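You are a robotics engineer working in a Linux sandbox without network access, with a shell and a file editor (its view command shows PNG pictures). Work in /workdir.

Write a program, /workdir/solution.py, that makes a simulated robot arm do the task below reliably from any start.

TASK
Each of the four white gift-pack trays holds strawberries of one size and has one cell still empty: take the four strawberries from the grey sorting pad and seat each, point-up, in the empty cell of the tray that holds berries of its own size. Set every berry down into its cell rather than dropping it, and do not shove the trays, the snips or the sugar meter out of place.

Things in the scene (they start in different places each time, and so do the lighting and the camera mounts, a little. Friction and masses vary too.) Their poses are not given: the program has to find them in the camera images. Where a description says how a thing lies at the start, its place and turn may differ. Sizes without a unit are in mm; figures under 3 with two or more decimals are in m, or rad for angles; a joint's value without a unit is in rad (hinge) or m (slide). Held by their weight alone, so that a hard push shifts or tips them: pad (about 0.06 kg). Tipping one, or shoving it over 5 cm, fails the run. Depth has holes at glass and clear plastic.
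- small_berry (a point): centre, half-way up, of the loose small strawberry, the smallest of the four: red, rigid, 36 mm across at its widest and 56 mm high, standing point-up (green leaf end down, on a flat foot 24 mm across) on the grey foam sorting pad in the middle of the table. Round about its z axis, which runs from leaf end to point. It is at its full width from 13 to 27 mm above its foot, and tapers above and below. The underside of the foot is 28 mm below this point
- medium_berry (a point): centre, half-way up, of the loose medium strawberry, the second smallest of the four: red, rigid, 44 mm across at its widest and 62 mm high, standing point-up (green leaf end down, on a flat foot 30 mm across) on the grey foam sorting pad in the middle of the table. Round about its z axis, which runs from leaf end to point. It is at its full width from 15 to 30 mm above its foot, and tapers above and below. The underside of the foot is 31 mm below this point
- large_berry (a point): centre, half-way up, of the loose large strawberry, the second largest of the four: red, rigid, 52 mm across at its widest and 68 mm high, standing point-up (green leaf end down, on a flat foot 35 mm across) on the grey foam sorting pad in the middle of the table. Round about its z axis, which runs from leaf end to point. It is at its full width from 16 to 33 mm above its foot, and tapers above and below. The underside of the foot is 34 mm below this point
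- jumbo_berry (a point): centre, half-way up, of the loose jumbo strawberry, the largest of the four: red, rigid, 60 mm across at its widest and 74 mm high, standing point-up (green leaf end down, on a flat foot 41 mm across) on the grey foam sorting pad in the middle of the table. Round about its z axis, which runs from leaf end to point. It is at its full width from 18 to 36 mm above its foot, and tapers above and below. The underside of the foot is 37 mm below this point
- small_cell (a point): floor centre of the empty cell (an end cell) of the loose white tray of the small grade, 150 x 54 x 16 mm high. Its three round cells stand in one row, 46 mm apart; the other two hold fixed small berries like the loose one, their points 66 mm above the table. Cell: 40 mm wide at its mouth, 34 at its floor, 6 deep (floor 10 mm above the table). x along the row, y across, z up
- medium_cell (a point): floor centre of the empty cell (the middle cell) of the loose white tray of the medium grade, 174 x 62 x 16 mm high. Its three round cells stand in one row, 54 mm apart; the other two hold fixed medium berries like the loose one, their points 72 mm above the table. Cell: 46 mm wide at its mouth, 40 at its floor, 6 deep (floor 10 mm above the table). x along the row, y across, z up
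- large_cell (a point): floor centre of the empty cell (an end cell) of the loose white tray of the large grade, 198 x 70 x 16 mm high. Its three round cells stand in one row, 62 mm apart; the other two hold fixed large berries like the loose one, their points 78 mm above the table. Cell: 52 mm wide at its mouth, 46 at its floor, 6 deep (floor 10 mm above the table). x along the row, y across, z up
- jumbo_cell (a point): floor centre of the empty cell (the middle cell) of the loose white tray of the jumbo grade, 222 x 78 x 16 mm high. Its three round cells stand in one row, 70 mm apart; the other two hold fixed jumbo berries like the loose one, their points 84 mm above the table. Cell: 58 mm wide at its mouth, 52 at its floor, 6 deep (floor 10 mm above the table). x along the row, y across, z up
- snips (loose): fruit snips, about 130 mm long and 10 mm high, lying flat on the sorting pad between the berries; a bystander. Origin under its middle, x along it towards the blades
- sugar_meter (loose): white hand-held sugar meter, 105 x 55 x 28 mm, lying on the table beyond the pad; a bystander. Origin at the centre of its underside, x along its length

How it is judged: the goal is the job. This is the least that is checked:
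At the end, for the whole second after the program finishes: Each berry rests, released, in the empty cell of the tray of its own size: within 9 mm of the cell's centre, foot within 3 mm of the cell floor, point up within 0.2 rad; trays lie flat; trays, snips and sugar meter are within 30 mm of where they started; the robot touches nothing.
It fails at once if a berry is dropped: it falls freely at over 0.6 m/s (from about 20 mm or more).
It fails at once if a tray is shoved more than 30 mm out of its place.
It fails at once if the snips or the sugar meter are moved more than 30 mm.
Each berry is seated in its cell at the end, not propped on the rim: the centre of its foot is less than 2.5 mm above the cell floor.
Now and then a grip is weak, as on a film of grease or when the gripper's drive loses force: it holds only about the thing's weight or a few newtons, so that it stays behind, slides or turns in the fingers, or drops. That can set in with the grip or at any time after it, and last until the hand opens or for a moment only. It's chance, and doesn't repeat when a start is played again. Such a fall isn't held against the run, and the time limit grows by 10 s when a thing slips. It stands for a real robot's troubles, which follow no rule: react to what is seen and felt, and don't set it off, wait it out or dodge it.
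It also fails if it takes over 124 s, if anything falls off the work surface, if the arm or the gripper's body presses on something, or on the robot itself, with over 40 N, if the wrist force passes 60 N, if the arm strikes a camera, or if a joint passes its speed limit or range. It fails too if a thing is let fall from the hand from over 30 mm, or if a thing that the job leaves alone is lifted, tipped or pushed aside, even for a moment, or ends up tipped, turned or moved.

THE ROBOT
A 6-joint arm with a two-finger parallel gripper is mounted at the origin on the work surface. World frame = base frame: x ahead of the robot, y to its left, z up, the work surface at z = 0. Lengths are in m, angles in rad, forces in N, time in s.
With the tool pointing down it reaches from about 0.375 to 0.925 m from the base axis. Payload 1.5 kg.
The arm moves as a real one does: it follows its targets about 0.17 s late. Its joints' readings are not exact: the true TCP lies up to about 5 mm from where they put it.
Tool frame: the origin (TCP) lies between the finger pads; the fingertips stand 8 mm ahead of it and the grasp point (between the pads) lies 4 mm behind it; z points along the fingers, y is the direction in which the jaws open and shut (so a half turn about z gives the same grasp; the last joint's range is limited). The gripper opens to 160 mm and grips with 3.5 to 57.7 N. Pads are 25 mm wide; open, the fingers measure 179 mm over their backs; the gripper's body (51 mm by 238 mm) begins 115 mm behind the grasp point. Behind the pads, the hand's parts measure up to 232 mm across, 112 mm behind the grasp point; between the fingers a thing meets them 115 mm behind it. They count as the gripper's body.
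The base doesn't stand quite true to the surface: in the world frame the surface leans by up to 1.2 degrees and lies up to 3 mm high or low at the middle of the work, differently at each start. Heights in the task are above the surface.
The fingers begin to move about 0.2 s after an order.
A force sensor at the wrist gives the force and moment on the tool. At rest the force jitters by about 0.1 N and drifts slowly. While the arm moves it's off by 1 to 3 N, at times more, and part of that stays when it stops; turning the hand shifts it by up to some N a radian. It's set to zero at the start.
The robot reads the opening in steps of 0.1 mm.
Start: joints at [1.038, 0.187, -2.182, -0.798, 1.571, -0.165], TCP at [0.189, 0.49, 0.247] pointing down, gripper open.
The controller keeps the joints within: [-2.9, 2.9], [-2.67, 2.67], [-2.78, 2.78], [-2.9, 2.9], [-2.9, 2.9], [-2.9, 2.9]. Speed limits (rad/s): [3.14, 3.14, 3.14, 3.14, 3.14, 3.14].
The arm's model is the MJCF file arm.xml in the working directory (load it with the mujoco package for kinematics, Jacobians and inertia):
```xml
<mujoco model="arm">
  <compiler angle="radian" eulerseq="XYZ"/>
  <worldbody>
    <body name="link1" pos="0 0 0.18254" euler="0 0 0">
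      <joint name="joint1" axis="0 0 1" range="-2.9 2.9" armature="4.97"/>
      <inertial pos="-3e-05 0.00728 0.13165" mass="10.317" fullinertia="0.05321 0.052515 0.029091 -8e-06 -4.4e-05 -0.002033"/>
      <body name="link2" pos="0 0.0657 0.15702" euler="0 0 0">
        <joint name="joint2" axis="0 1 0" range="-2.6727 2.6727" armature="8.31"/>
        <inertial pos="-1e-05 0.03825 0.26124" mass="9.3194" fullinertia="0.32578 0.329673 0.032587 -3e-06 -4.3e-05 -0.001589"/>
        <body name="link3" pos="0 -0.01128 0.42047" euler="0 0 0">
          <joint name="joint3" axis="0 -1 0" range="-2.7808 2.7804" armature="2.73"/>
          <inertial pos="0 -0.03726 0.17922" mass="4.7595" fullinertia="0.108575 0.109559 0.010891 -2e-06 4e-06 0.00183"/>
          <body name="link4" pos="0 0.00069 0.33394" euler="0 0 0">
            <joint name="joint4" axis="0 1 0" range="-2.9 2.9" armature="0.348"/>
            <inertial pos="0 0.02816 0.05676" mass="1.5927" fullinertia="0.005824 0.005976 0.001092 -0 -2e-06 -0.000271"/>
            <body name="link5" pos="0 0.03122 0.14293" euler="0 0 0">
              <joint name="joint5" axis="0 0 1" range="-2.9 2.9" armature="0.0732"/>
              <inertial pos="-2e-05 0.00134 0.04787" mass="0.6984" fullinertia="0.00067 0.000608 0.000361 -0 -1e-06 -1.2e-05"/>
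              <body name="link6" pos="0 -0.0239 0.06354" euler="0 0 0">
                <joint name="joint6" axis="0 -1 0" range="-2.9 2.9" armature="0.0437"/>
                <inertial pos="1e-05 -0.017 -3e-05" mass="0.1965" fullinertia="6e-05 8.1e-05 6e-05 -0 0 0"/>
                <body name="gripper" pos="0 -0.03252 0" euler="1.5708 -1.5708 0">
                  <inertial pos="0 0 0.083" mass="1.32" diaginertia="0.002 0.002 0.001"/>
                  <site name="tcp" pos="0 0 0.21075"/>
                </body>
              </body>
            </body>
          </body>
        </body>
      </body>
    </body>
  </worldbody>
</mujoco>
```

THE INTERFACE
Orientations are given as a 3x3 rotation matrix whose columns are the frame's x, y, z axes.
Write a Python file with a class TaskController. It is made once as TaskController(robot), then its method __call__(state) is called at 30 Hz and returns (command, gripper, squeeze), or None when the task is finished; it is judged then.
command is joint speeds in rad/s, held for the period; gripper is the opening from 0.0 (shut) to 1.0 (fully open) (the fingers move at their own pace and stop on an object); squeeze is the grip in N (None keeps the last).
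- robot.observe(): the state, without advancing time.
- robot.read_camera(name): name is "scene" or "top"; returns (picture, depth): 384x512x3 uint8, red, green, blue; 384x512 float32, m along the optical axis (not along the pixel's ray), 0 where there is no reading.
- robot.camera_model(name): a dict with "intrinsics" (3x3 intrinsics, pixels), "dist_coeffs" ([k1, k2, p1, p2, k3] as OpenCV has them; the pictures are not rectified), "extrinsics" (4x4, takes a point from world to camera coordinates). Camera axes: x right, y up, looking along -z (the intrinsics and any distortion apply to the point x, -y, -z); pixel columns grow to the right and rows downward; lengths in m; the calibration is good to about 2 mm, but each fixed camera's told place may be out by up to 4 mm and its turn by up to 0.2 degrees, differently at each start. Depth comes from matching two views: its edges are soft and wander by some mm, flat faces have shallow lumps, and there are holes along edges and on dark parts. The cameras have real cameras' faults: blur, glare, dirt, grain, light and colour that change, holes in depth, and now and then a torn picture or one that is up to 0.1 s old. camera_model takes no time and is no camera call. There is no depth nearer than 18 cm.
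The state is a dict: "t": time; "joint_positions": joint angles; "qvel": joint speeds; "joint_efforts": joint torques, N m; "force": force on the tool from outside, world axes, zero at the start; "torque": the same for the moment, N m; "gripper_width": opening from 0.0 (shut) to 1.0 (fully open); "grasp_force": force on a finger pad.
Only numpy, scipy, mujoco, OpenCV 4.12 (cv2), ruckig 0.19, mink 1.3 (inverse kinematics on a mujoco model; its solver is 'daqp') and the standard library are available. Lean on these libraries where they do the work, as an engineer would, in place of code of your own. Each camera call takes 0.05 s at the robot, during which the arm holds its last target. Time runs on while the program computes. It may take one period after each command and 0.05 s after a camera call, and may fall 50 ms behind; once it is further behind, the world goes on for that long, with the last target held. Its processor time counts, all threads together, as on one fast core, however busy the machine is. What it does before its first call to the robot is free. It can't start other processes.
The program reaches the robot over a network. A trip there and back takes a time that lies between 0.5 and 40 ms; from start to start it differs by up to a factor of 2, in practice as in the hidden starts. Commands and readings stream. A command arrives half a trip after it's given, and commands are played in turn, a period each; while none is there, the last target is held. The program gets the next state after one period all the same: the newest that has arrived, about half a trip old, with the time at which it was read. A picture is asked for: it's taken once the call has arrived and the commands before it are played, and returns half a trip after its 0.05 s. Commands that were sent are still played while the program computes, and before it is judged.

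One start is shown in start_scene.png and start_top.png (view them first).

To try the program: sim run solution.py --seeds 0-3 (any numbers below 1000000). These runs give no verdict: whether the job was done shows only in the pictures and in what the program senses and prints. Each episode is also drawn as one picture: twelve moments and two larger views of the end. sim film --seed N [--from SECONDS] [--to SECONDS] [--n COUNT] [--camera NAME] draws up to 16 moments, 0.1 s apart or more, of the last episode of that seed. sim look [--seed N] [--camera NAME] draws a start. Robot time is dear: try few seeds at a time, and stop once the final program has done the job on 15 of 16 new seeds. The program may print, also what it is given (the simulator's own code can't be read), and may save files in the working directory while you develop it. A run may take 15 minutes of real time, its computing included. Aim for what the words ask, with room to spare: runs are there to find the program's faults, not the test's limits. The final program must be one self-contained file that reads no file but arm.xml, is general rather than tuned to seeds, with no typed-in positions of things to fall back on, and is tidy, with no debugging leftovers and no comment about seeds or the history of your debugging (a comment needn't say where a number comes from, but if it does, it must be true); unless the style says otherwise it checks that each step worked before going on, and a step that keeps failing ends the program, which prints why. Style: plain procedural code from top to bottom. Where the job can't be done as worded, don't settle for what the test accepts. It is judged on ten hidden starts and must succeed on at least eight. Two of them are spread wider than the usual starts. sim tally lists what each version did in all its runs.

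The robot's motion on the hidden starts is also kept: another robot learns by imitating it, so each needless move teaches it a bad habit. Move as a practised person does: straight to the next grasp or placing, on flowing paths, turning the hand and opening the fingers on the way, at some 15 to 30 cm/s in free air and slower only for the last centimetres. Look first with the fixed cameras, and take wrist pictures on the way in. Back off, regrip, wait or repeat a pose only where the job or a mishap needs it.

View /workdir/start_scene.png

View /workdir/start_top.png

```bash
cd /workdir; ls -la; cat arm.xml | head -5; sim --help; sim run --help; sim look --help; nproc; python -V
```

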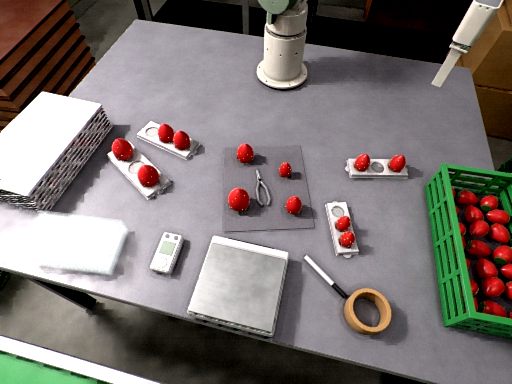

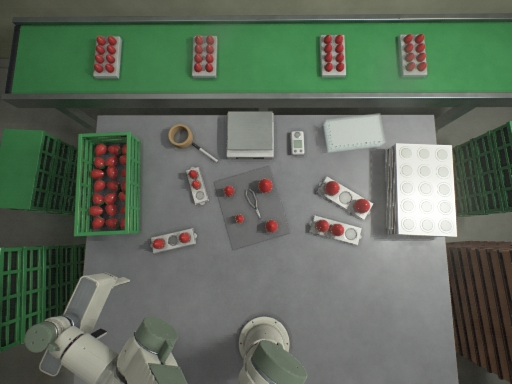

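```text
total 540
drwxr-xr-x  3 agent agent   4096 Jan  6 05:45 .
drwxr-xr-x 23 root  root    4096 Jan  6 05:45 ..
-rw-r--r--  1 agent agent   2090 Jan  1  1970 arm.xml
drwxr-xr-x  2 agent agent   4096 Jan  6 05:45 pics
-rw-r--r--  1 agent agent 287497 Jan  1  1970 start_scene.png
-rw-r--r--  1 agent agent 243471 Jan  1  1970 start_top.png
<mujoco model="arm">
  <compiler angle="radian" eulerseq="XYZ"/>
  <worldbody>
    <body name="link1" pos="0 0 0.18254" euler="0 0 0">
      <joint name="joint1" axis="0 0 1" range="-2.9 2.9" armature="4.97"/>
usage: sim [-h] {run,look,film,tally} ...

positional arguments:
  {run,look,film,tally}

options:
  -h, --help            show this help message and exit
usage: sim run [-h] [--seeds SEEDS] [--film] program

positional arguments:
  program

options:
  -h, --help     show this help message and exit
  --seeds SEEDS
  --film
usage: sim look [-h] [--seed SEED] [--camera CAMERA]

options:
  -h, --help       show this help message and exit
  --seed SEED
  --camera CAMERA
4
Python 3.13.15
```

```bash
cd /workdir; mkdir -p data; cat > grab.py <<'E'
import numpy as np, pickle, time, os
class TaskController:
    def __init__(s, robot):
        s.r=robot
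    def __call__(s, st):
        r=s.r
        d={'state':st}
        for n in ('scene','top'):
            d[n+'_m']=r.camera_model(n); d[n]=[]
        for i in range(6):
            for n in ('scene','top'):
                d[n].append(r.read_camera(n))
        k=len(os.listdir('/workdir/data'))
        pickle.dump(d,open('/workdir/data/%d_%d.pkl'%(k,time.time()*1000%1e6),'wb'))
        print(k,st,d['scene_m'],d['top_m'], r.observe()['t'])
        return None
E
sim run grab.py --seeds 0-0; ls data pics
```

```text
seed 0: ran (1.98 s)
  peaks (forces smoothed over 0.04 s; joint_speed as a share of its limit): {'wrist_N': 0.03, 'joint_speed': 0.0}
  printed:
    0 {'t': 0.0, 'joint_positions': array([ 1.03779518,  0.19256491, -2.18153787, -0.79193658,  1.57088093,
           -0.16525308]), 'qvel': array([ 8.57793237e-05, -2.29051071e-04,  1.69918519e-04, -4.38252666e-05,
           -1.26211501e-04,  2.87412557e-04]), 'joint_efforts': array([-1.65272763e-01, -3.23244419e+01,  2.12744953e+01, -4.95955977e+00,
           -1.76984578e-02,  9.69154649e-03]), 'force': array([0., 0., 0.]), 'torque': array([-8.30157742e-05, -1.16805846e-03,  7.06570712e-04]), 'grasp_force': 0.0, 'gripper_width': 0.999887471867967} {'intrinsics': array([[313.136,   0.   , 255.148],
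           [  0.   , 312.776, 190.724],
           [  0.   ,   0.   ,   1.   ]]), 'dist_coeffs': array([-0.05472,  0.0615 ,  0.0004 ,  0.00075, -0.02051]), 'extrinsics': array([[-0.24268911,  0.96997143,  0.01604415,  0.11597737],
           [-0.81237386, -0.21224184,  0.54314098,  0.45062296],
           [ 0.53023647,  0.11878055,  0.83948822, -1.25143494],
           [ 0.        ,  0.        ,  0.        ,  1.        ]])} {'intrinsics': array([[279.37066667,   0.        , 253.79866667],
           [  0.        , 279.37066667, 196.044     ],
           [  0.        ,   0.        ,   1.        ]]), 'dist_coeffs': array([0., 0., 0., 0., 0.]), 'extrinsics': array([[-0.0058972 , -0.99994135, -0.00908428,  0.01402414],
           [ 0.98816169, -0.00721994,  0.15324602, -0.59598017],
           [-0.15330262, -0.00807302,  0.98814631, -1.10785842],
           [ 0.        ,  0.        ,  0.        ,  1.        ]])} 0.6833
1 run
data:
0_345975.pkl

pics:
```

```bash
cd /workdir; sed -i 's/^        print(k.*/        print(k)/' grab.py; sim run grab.py --seeds 1-11 | grep seed; ls data; cat > v.py <<'E'
import pickle,glob,cv2,numpy as np
fs=sorted(glob.glob('data/*.pkl'),key=lambda f:int(f[5:].split('_')[0]))
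D=[pickle.load(open(f,'rb')) for f in fs]
for n in('scene','top'):
    ims=[d[n][0][0][:,:,::-1] for d in D]
    cv2.imwrite('pics/all_%s.png'%n,np.vstack([np.hstack(ims[i:i+3]) for i in range(0,12,3)]))
for d in D:
    for n in('scene','top'):
        print(n,np.linalg.inv(d[n+'_m']['extrinsics'])[:3,3].round(3),d[n+'_m']['intrinsics'][0,0],end=' ')
    print()
E
python v.py
```

```text
seed 1: ran (1.98 s)
seed 2: ran (2.02 s)
seed 3: ran (1.97 s)
seed 4: ran (1.97 s)
seed 5: ran (1.98 s)
seed 6: ran (2.01 s)
seed 7: ran (1.99 s)
seed 8: ran (1.99 s)
seed 9: ran (1.97 s)
seed 10: ran (2.02 s)
seed 11: ran (1.99 s)
0_345975.pkl
10_386065.pkl
11_386503.pkl
1_363241.pkl
2_363354.pkl
3_363932.pkl
4_364311.pkl
5_373977.pkl
6_374597.pkl
7_374776.pkl
8_375271.pkl
9_385693.pkl
scene [1.058 0.132 0.804] 313.136 top [4.190e-01 1.000e-03 1.186e+00] 279.3706666666667 
scene [1.06  0.125 0.797] 313.136 top [0.403 0.018 1.205] 279.3706666666667 
scene [1.083 0.158 0.784] 313.136 top [0.419 0.015 1.216] 279.3706666666667 
scene [1.075 0.134 0.791] 313.136 top [0.409 0.025 1.208] 279.3706666666667 
scene [1.072 0.12  0.756] 313.136 top [0.424 0.025 1.209] 279.3706666666667 
scene [1.07  0.13  0.789] 313.136 top [0.458 0.006 1.203] 279.3706666666667 
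scene [1.095 0.14  0.758] 313.136 top [0.443 0.036 1.201] 279.3706666666667 
scene [1.063 0.114 0.788] 313.136 top [0.413 0.016 1.197] 279.3706666666667 
scene [1.045 0.109 0.77 ] 313.136 top [ 0.39  -0.004  1.189] 279.3706666666667 
scene [1.046 0.162 0.787] 313.136 top [0.401 0.024 1.212] 279.3706666666667 
scene [1.077 0.152 0.766] 313.136 top [0.428 0.031 1.211] 279.3706666666667 
scene [1.071 0.138 0.781] 313.136 top [0.456 0.007 1.219] 279.3706666666667
```

View /workdir/pics/all_scene.png

View /workdir/pics/all_top.png

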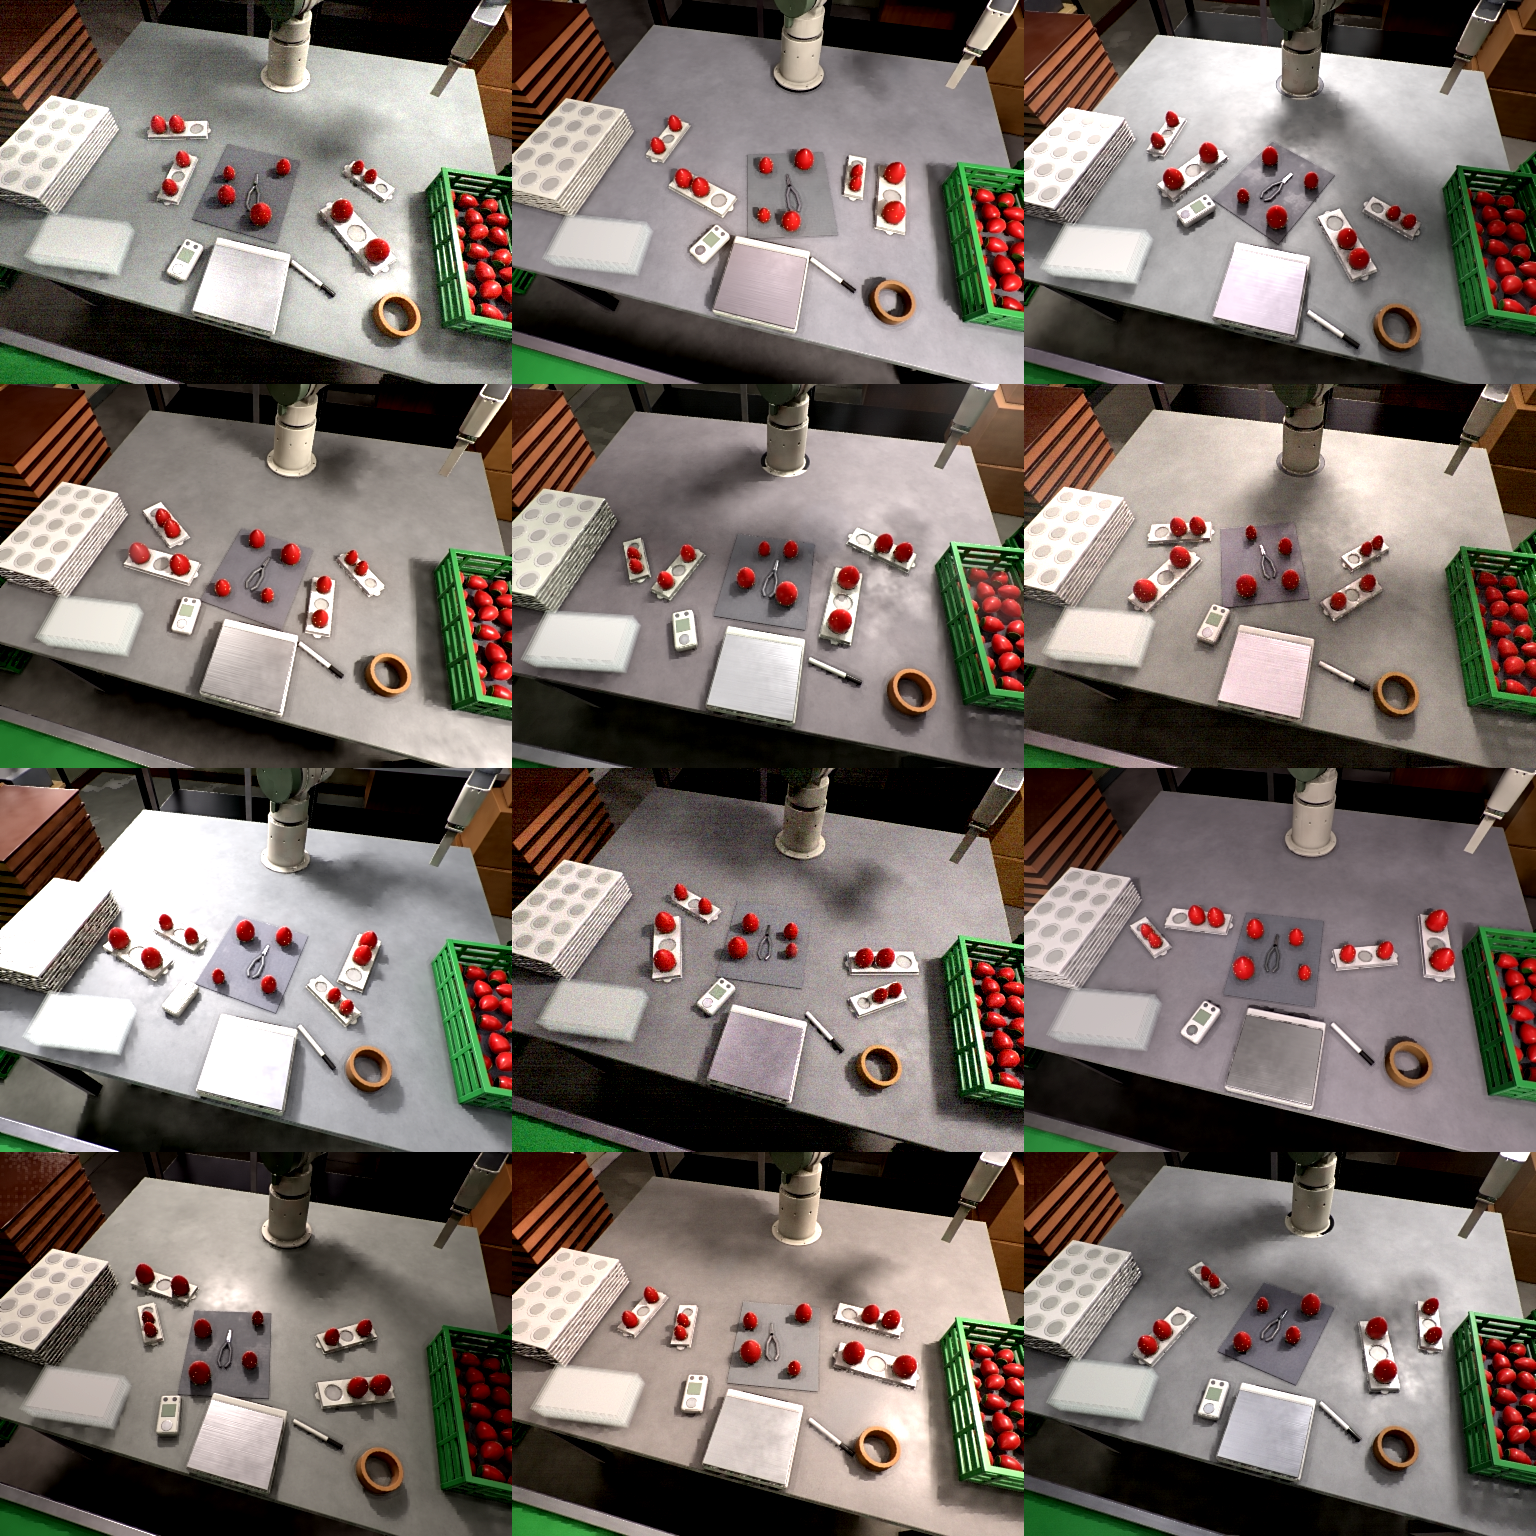

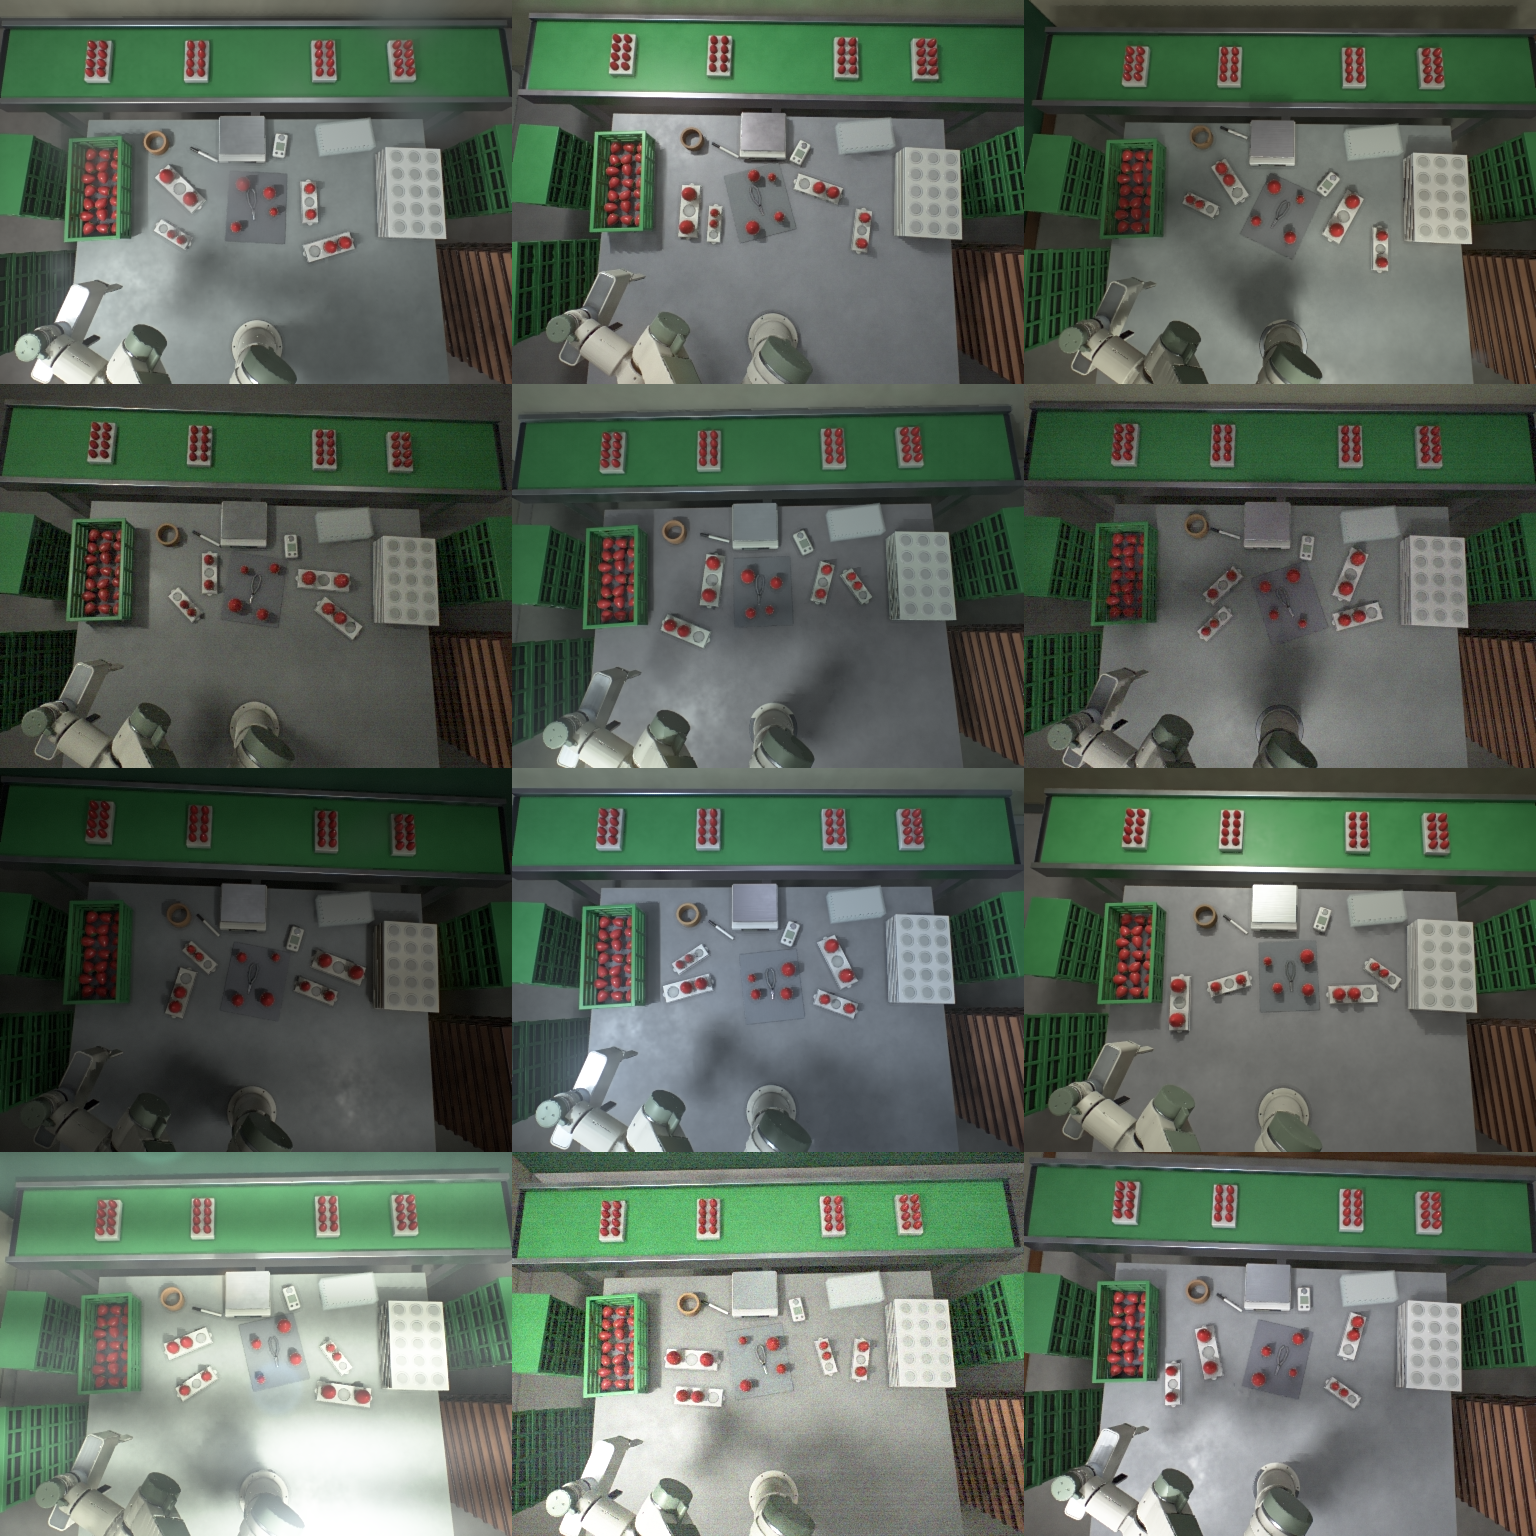

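```bash
cd /workdir; cat > common.py <<'E'
import pickle,glob,cv2,numpy as np
fs=sorted(glob.glob('data/*.pkl'),key=lambda f:int(f[5:].split('_')[0]))
D=[pickle.load(open(f,'rb')) for f in fs]
def cloud(m,dep):
    h,w=dep.shape
    uv=np.stack(np.meshgrid(np.arange(w),np.arange(h)),-1).astype(np.float64).reshape(-1,1,2)
    n=cv2.undistortPoints(uv,m['intrinsics'],m['dist_coeffs']).reshape(h,w,2)
    p=np.dstack([n[...,0]*dep,-n[...,1]*dep,-dep]);T=np.linalg.inv(m['extrinsics'])
    return p@T[:3,:3].T+T[:3,3]
E
cat > v2.py <<'E'
from common import *
import sys
d=D[int(sys.argv[1])];rows=[]
for n,(x0,x1,y0,y1) in (('scene',(110,440,100,280)),('top',(100,430,120,300))):
    im=np.median([f[0] for f in d[n]],0).astype(np.uint8)[:,:,::-1]
    dd=np.array([f[1] for f in d[n]]);dd[dd==0]=np.nan
    print(n,'temporal',np.nanmedian(np.nanstd(dd,0)[y0:y1,x0:x1]))
    z=cloud(d[n+'_m'],np.nanmedian(dd,0))[...,2]
    c=cv2.applyColorMap(np.clip((np.nan_to_num(z)+.015)/.1*255,0,255).astype(np.uint8),cv2.COLORMAP_TURBO);c[np.isnan(z)]=0
    rows.append(np.hstack([cv2.resize(a[y0:y1,x0:x1],None,fx=3,fy=3,interpolation=cv2.INTER_NEAREST) for a in (im,c)]))
cv2.imwrite('pics/z.png',np.vstack(rows))
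E
python v2.py 1 2>/dev/null
```

View /workdir/pics/z.png

```text
scene temporal 0.0017162857
top temporal 0.0022882994
```

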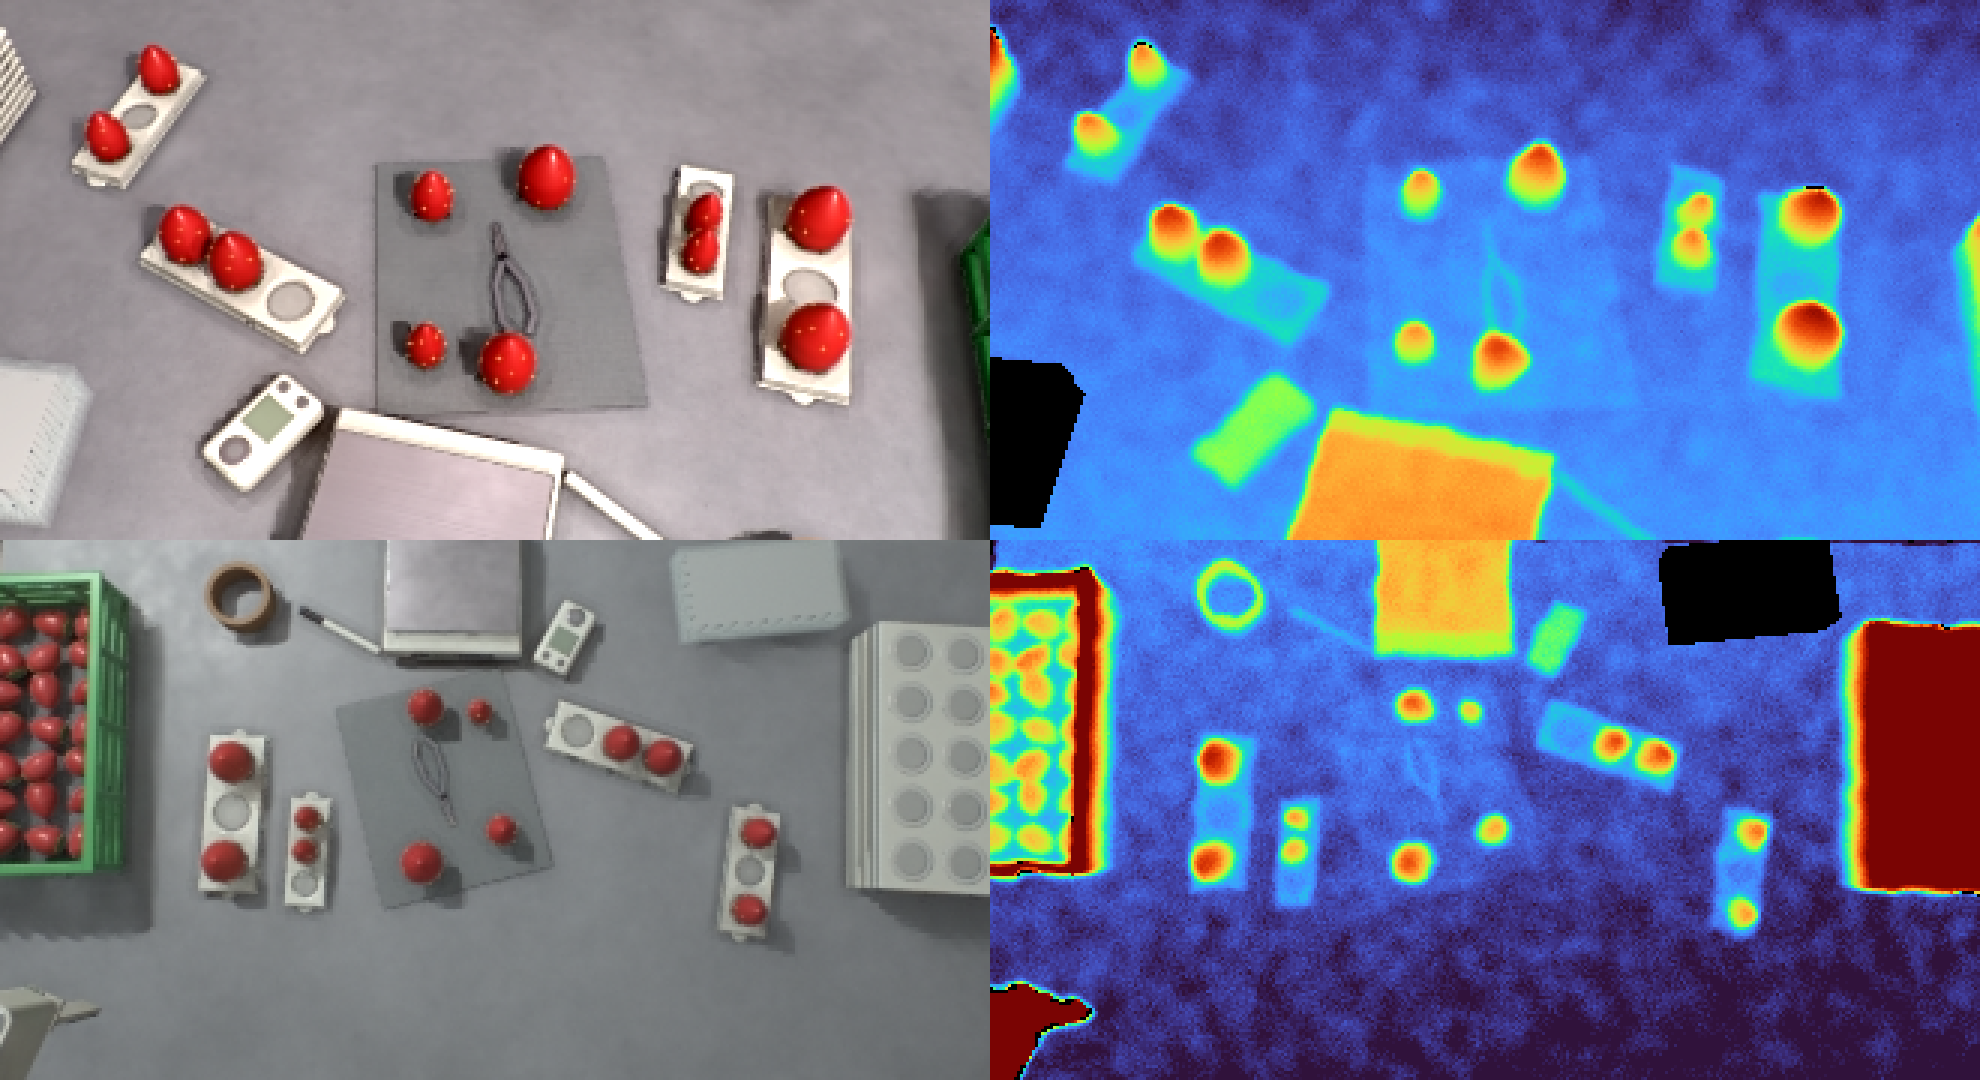

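```bash
cd /workdir; cat > v3.py <<'E'
from common import *
rows=[]
for i in (0,6,7,8,9,10):
  d=D[i];r=[]
  for n,(x0,x1,y0,y1) in (('scene',(120,400,120,250)),('top',(130,410,150,280))):
    im=np.median([f[0] for f in d[n][:3]],0).astype(np.float32)[y0:y1,x0:x1]
    ex=im[...,0]-im[...,1:].max(-1)
    ch=ex/(im[...,0]+10)
    r+= [im[:,:,::-1].astype(np.uint8),cv2.applyColorMap(np.clip(ch*255,0,255).astype(np.uint8),cv2.COLORMAP_TURBO)]
  rows.append(np.hstack(r))
cv2.imwrite('pics/z.png',cv2.resize(np.vstack(rows),None,fx=1.8,fy=1.8,interpolation=cv2.INTER_NEAREST))
d=D[1];im=np.median([f[0] for f in d['scene']],0).astype(np.uint8)[:,:,::-1]
cv2.imwrite('pics/z2.png',np.hstack([cv2.resize(im[110:210,125:215],None,fx=8,fy=8,interpolation=cv2.INTER_CUBIC),cv2.resize(im[135:235,270:400],None,fx=8,fy=8,interpolation=cv2.INTER_CUBIC)]))
for d in D:
  for n in ('scene','top'):
    P=cloud(d[n+'_m'],d[n][0][1]).reshape(-1,3);P=P[(P[:,0]>.2)&(P[:,0]<.85)&(abs(P[:,1])<.45)&(abs(P[:,2])<.03)]
    A=np.c_[P[:,0]-.6,P[:,1],np.ones(len(P))];k=np.ones(len(P),bool)
    for t in (.01,.006,.004,.004,.004,.004):
      c=np.linalg.lstsq(A[k],P[k,2],rcond=None)[0];k=abs(A@c-P[:,2])<t
    print(n,(c*1000).round(1),end='   ')
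  print()
E
python v3.py
```

View /workdir/pics/z.png

View /workdir/pics/z2.png

```text
scene [-4.2 13.6  4.9]   top [-0.1 12.6  3.7]   
scene [20.5  5.1 -0. ]   top [21.4  5.  -4.9]   
scene [-13.8  -2.    6.2]   top [-12.4  -3.4   7.4]   
scene [ 5.1 17.9 -1.1]   top [ 8.4 13.5  4.8]   
scene [-14.9   0.6  -0.4]   top [-15.4   3.   -1.9]   
scene [-13.8   2.9   3.3]   top [-13.4  -0.2   1.8]   
scene [-6.3 -4.5 -0.2]   top [-6.  -1.9  1.1]   
scene [-2.9 15.3  4.3]   top [-0.1 17.3  1.6]   
scene [ 7.1 16.7  3.6]   top [12.8 15.3  3.3]   
scene [ 6.3 -7.1 -2.7]   top [ 7.2 -7.4  2.8]   
scene [-13.2  -3.7  -2.5]   top [-12.6  -6.6   1.3]   
scene [-11.4   8.3   2.7]   top [-12.9  10.4   1.1]
```

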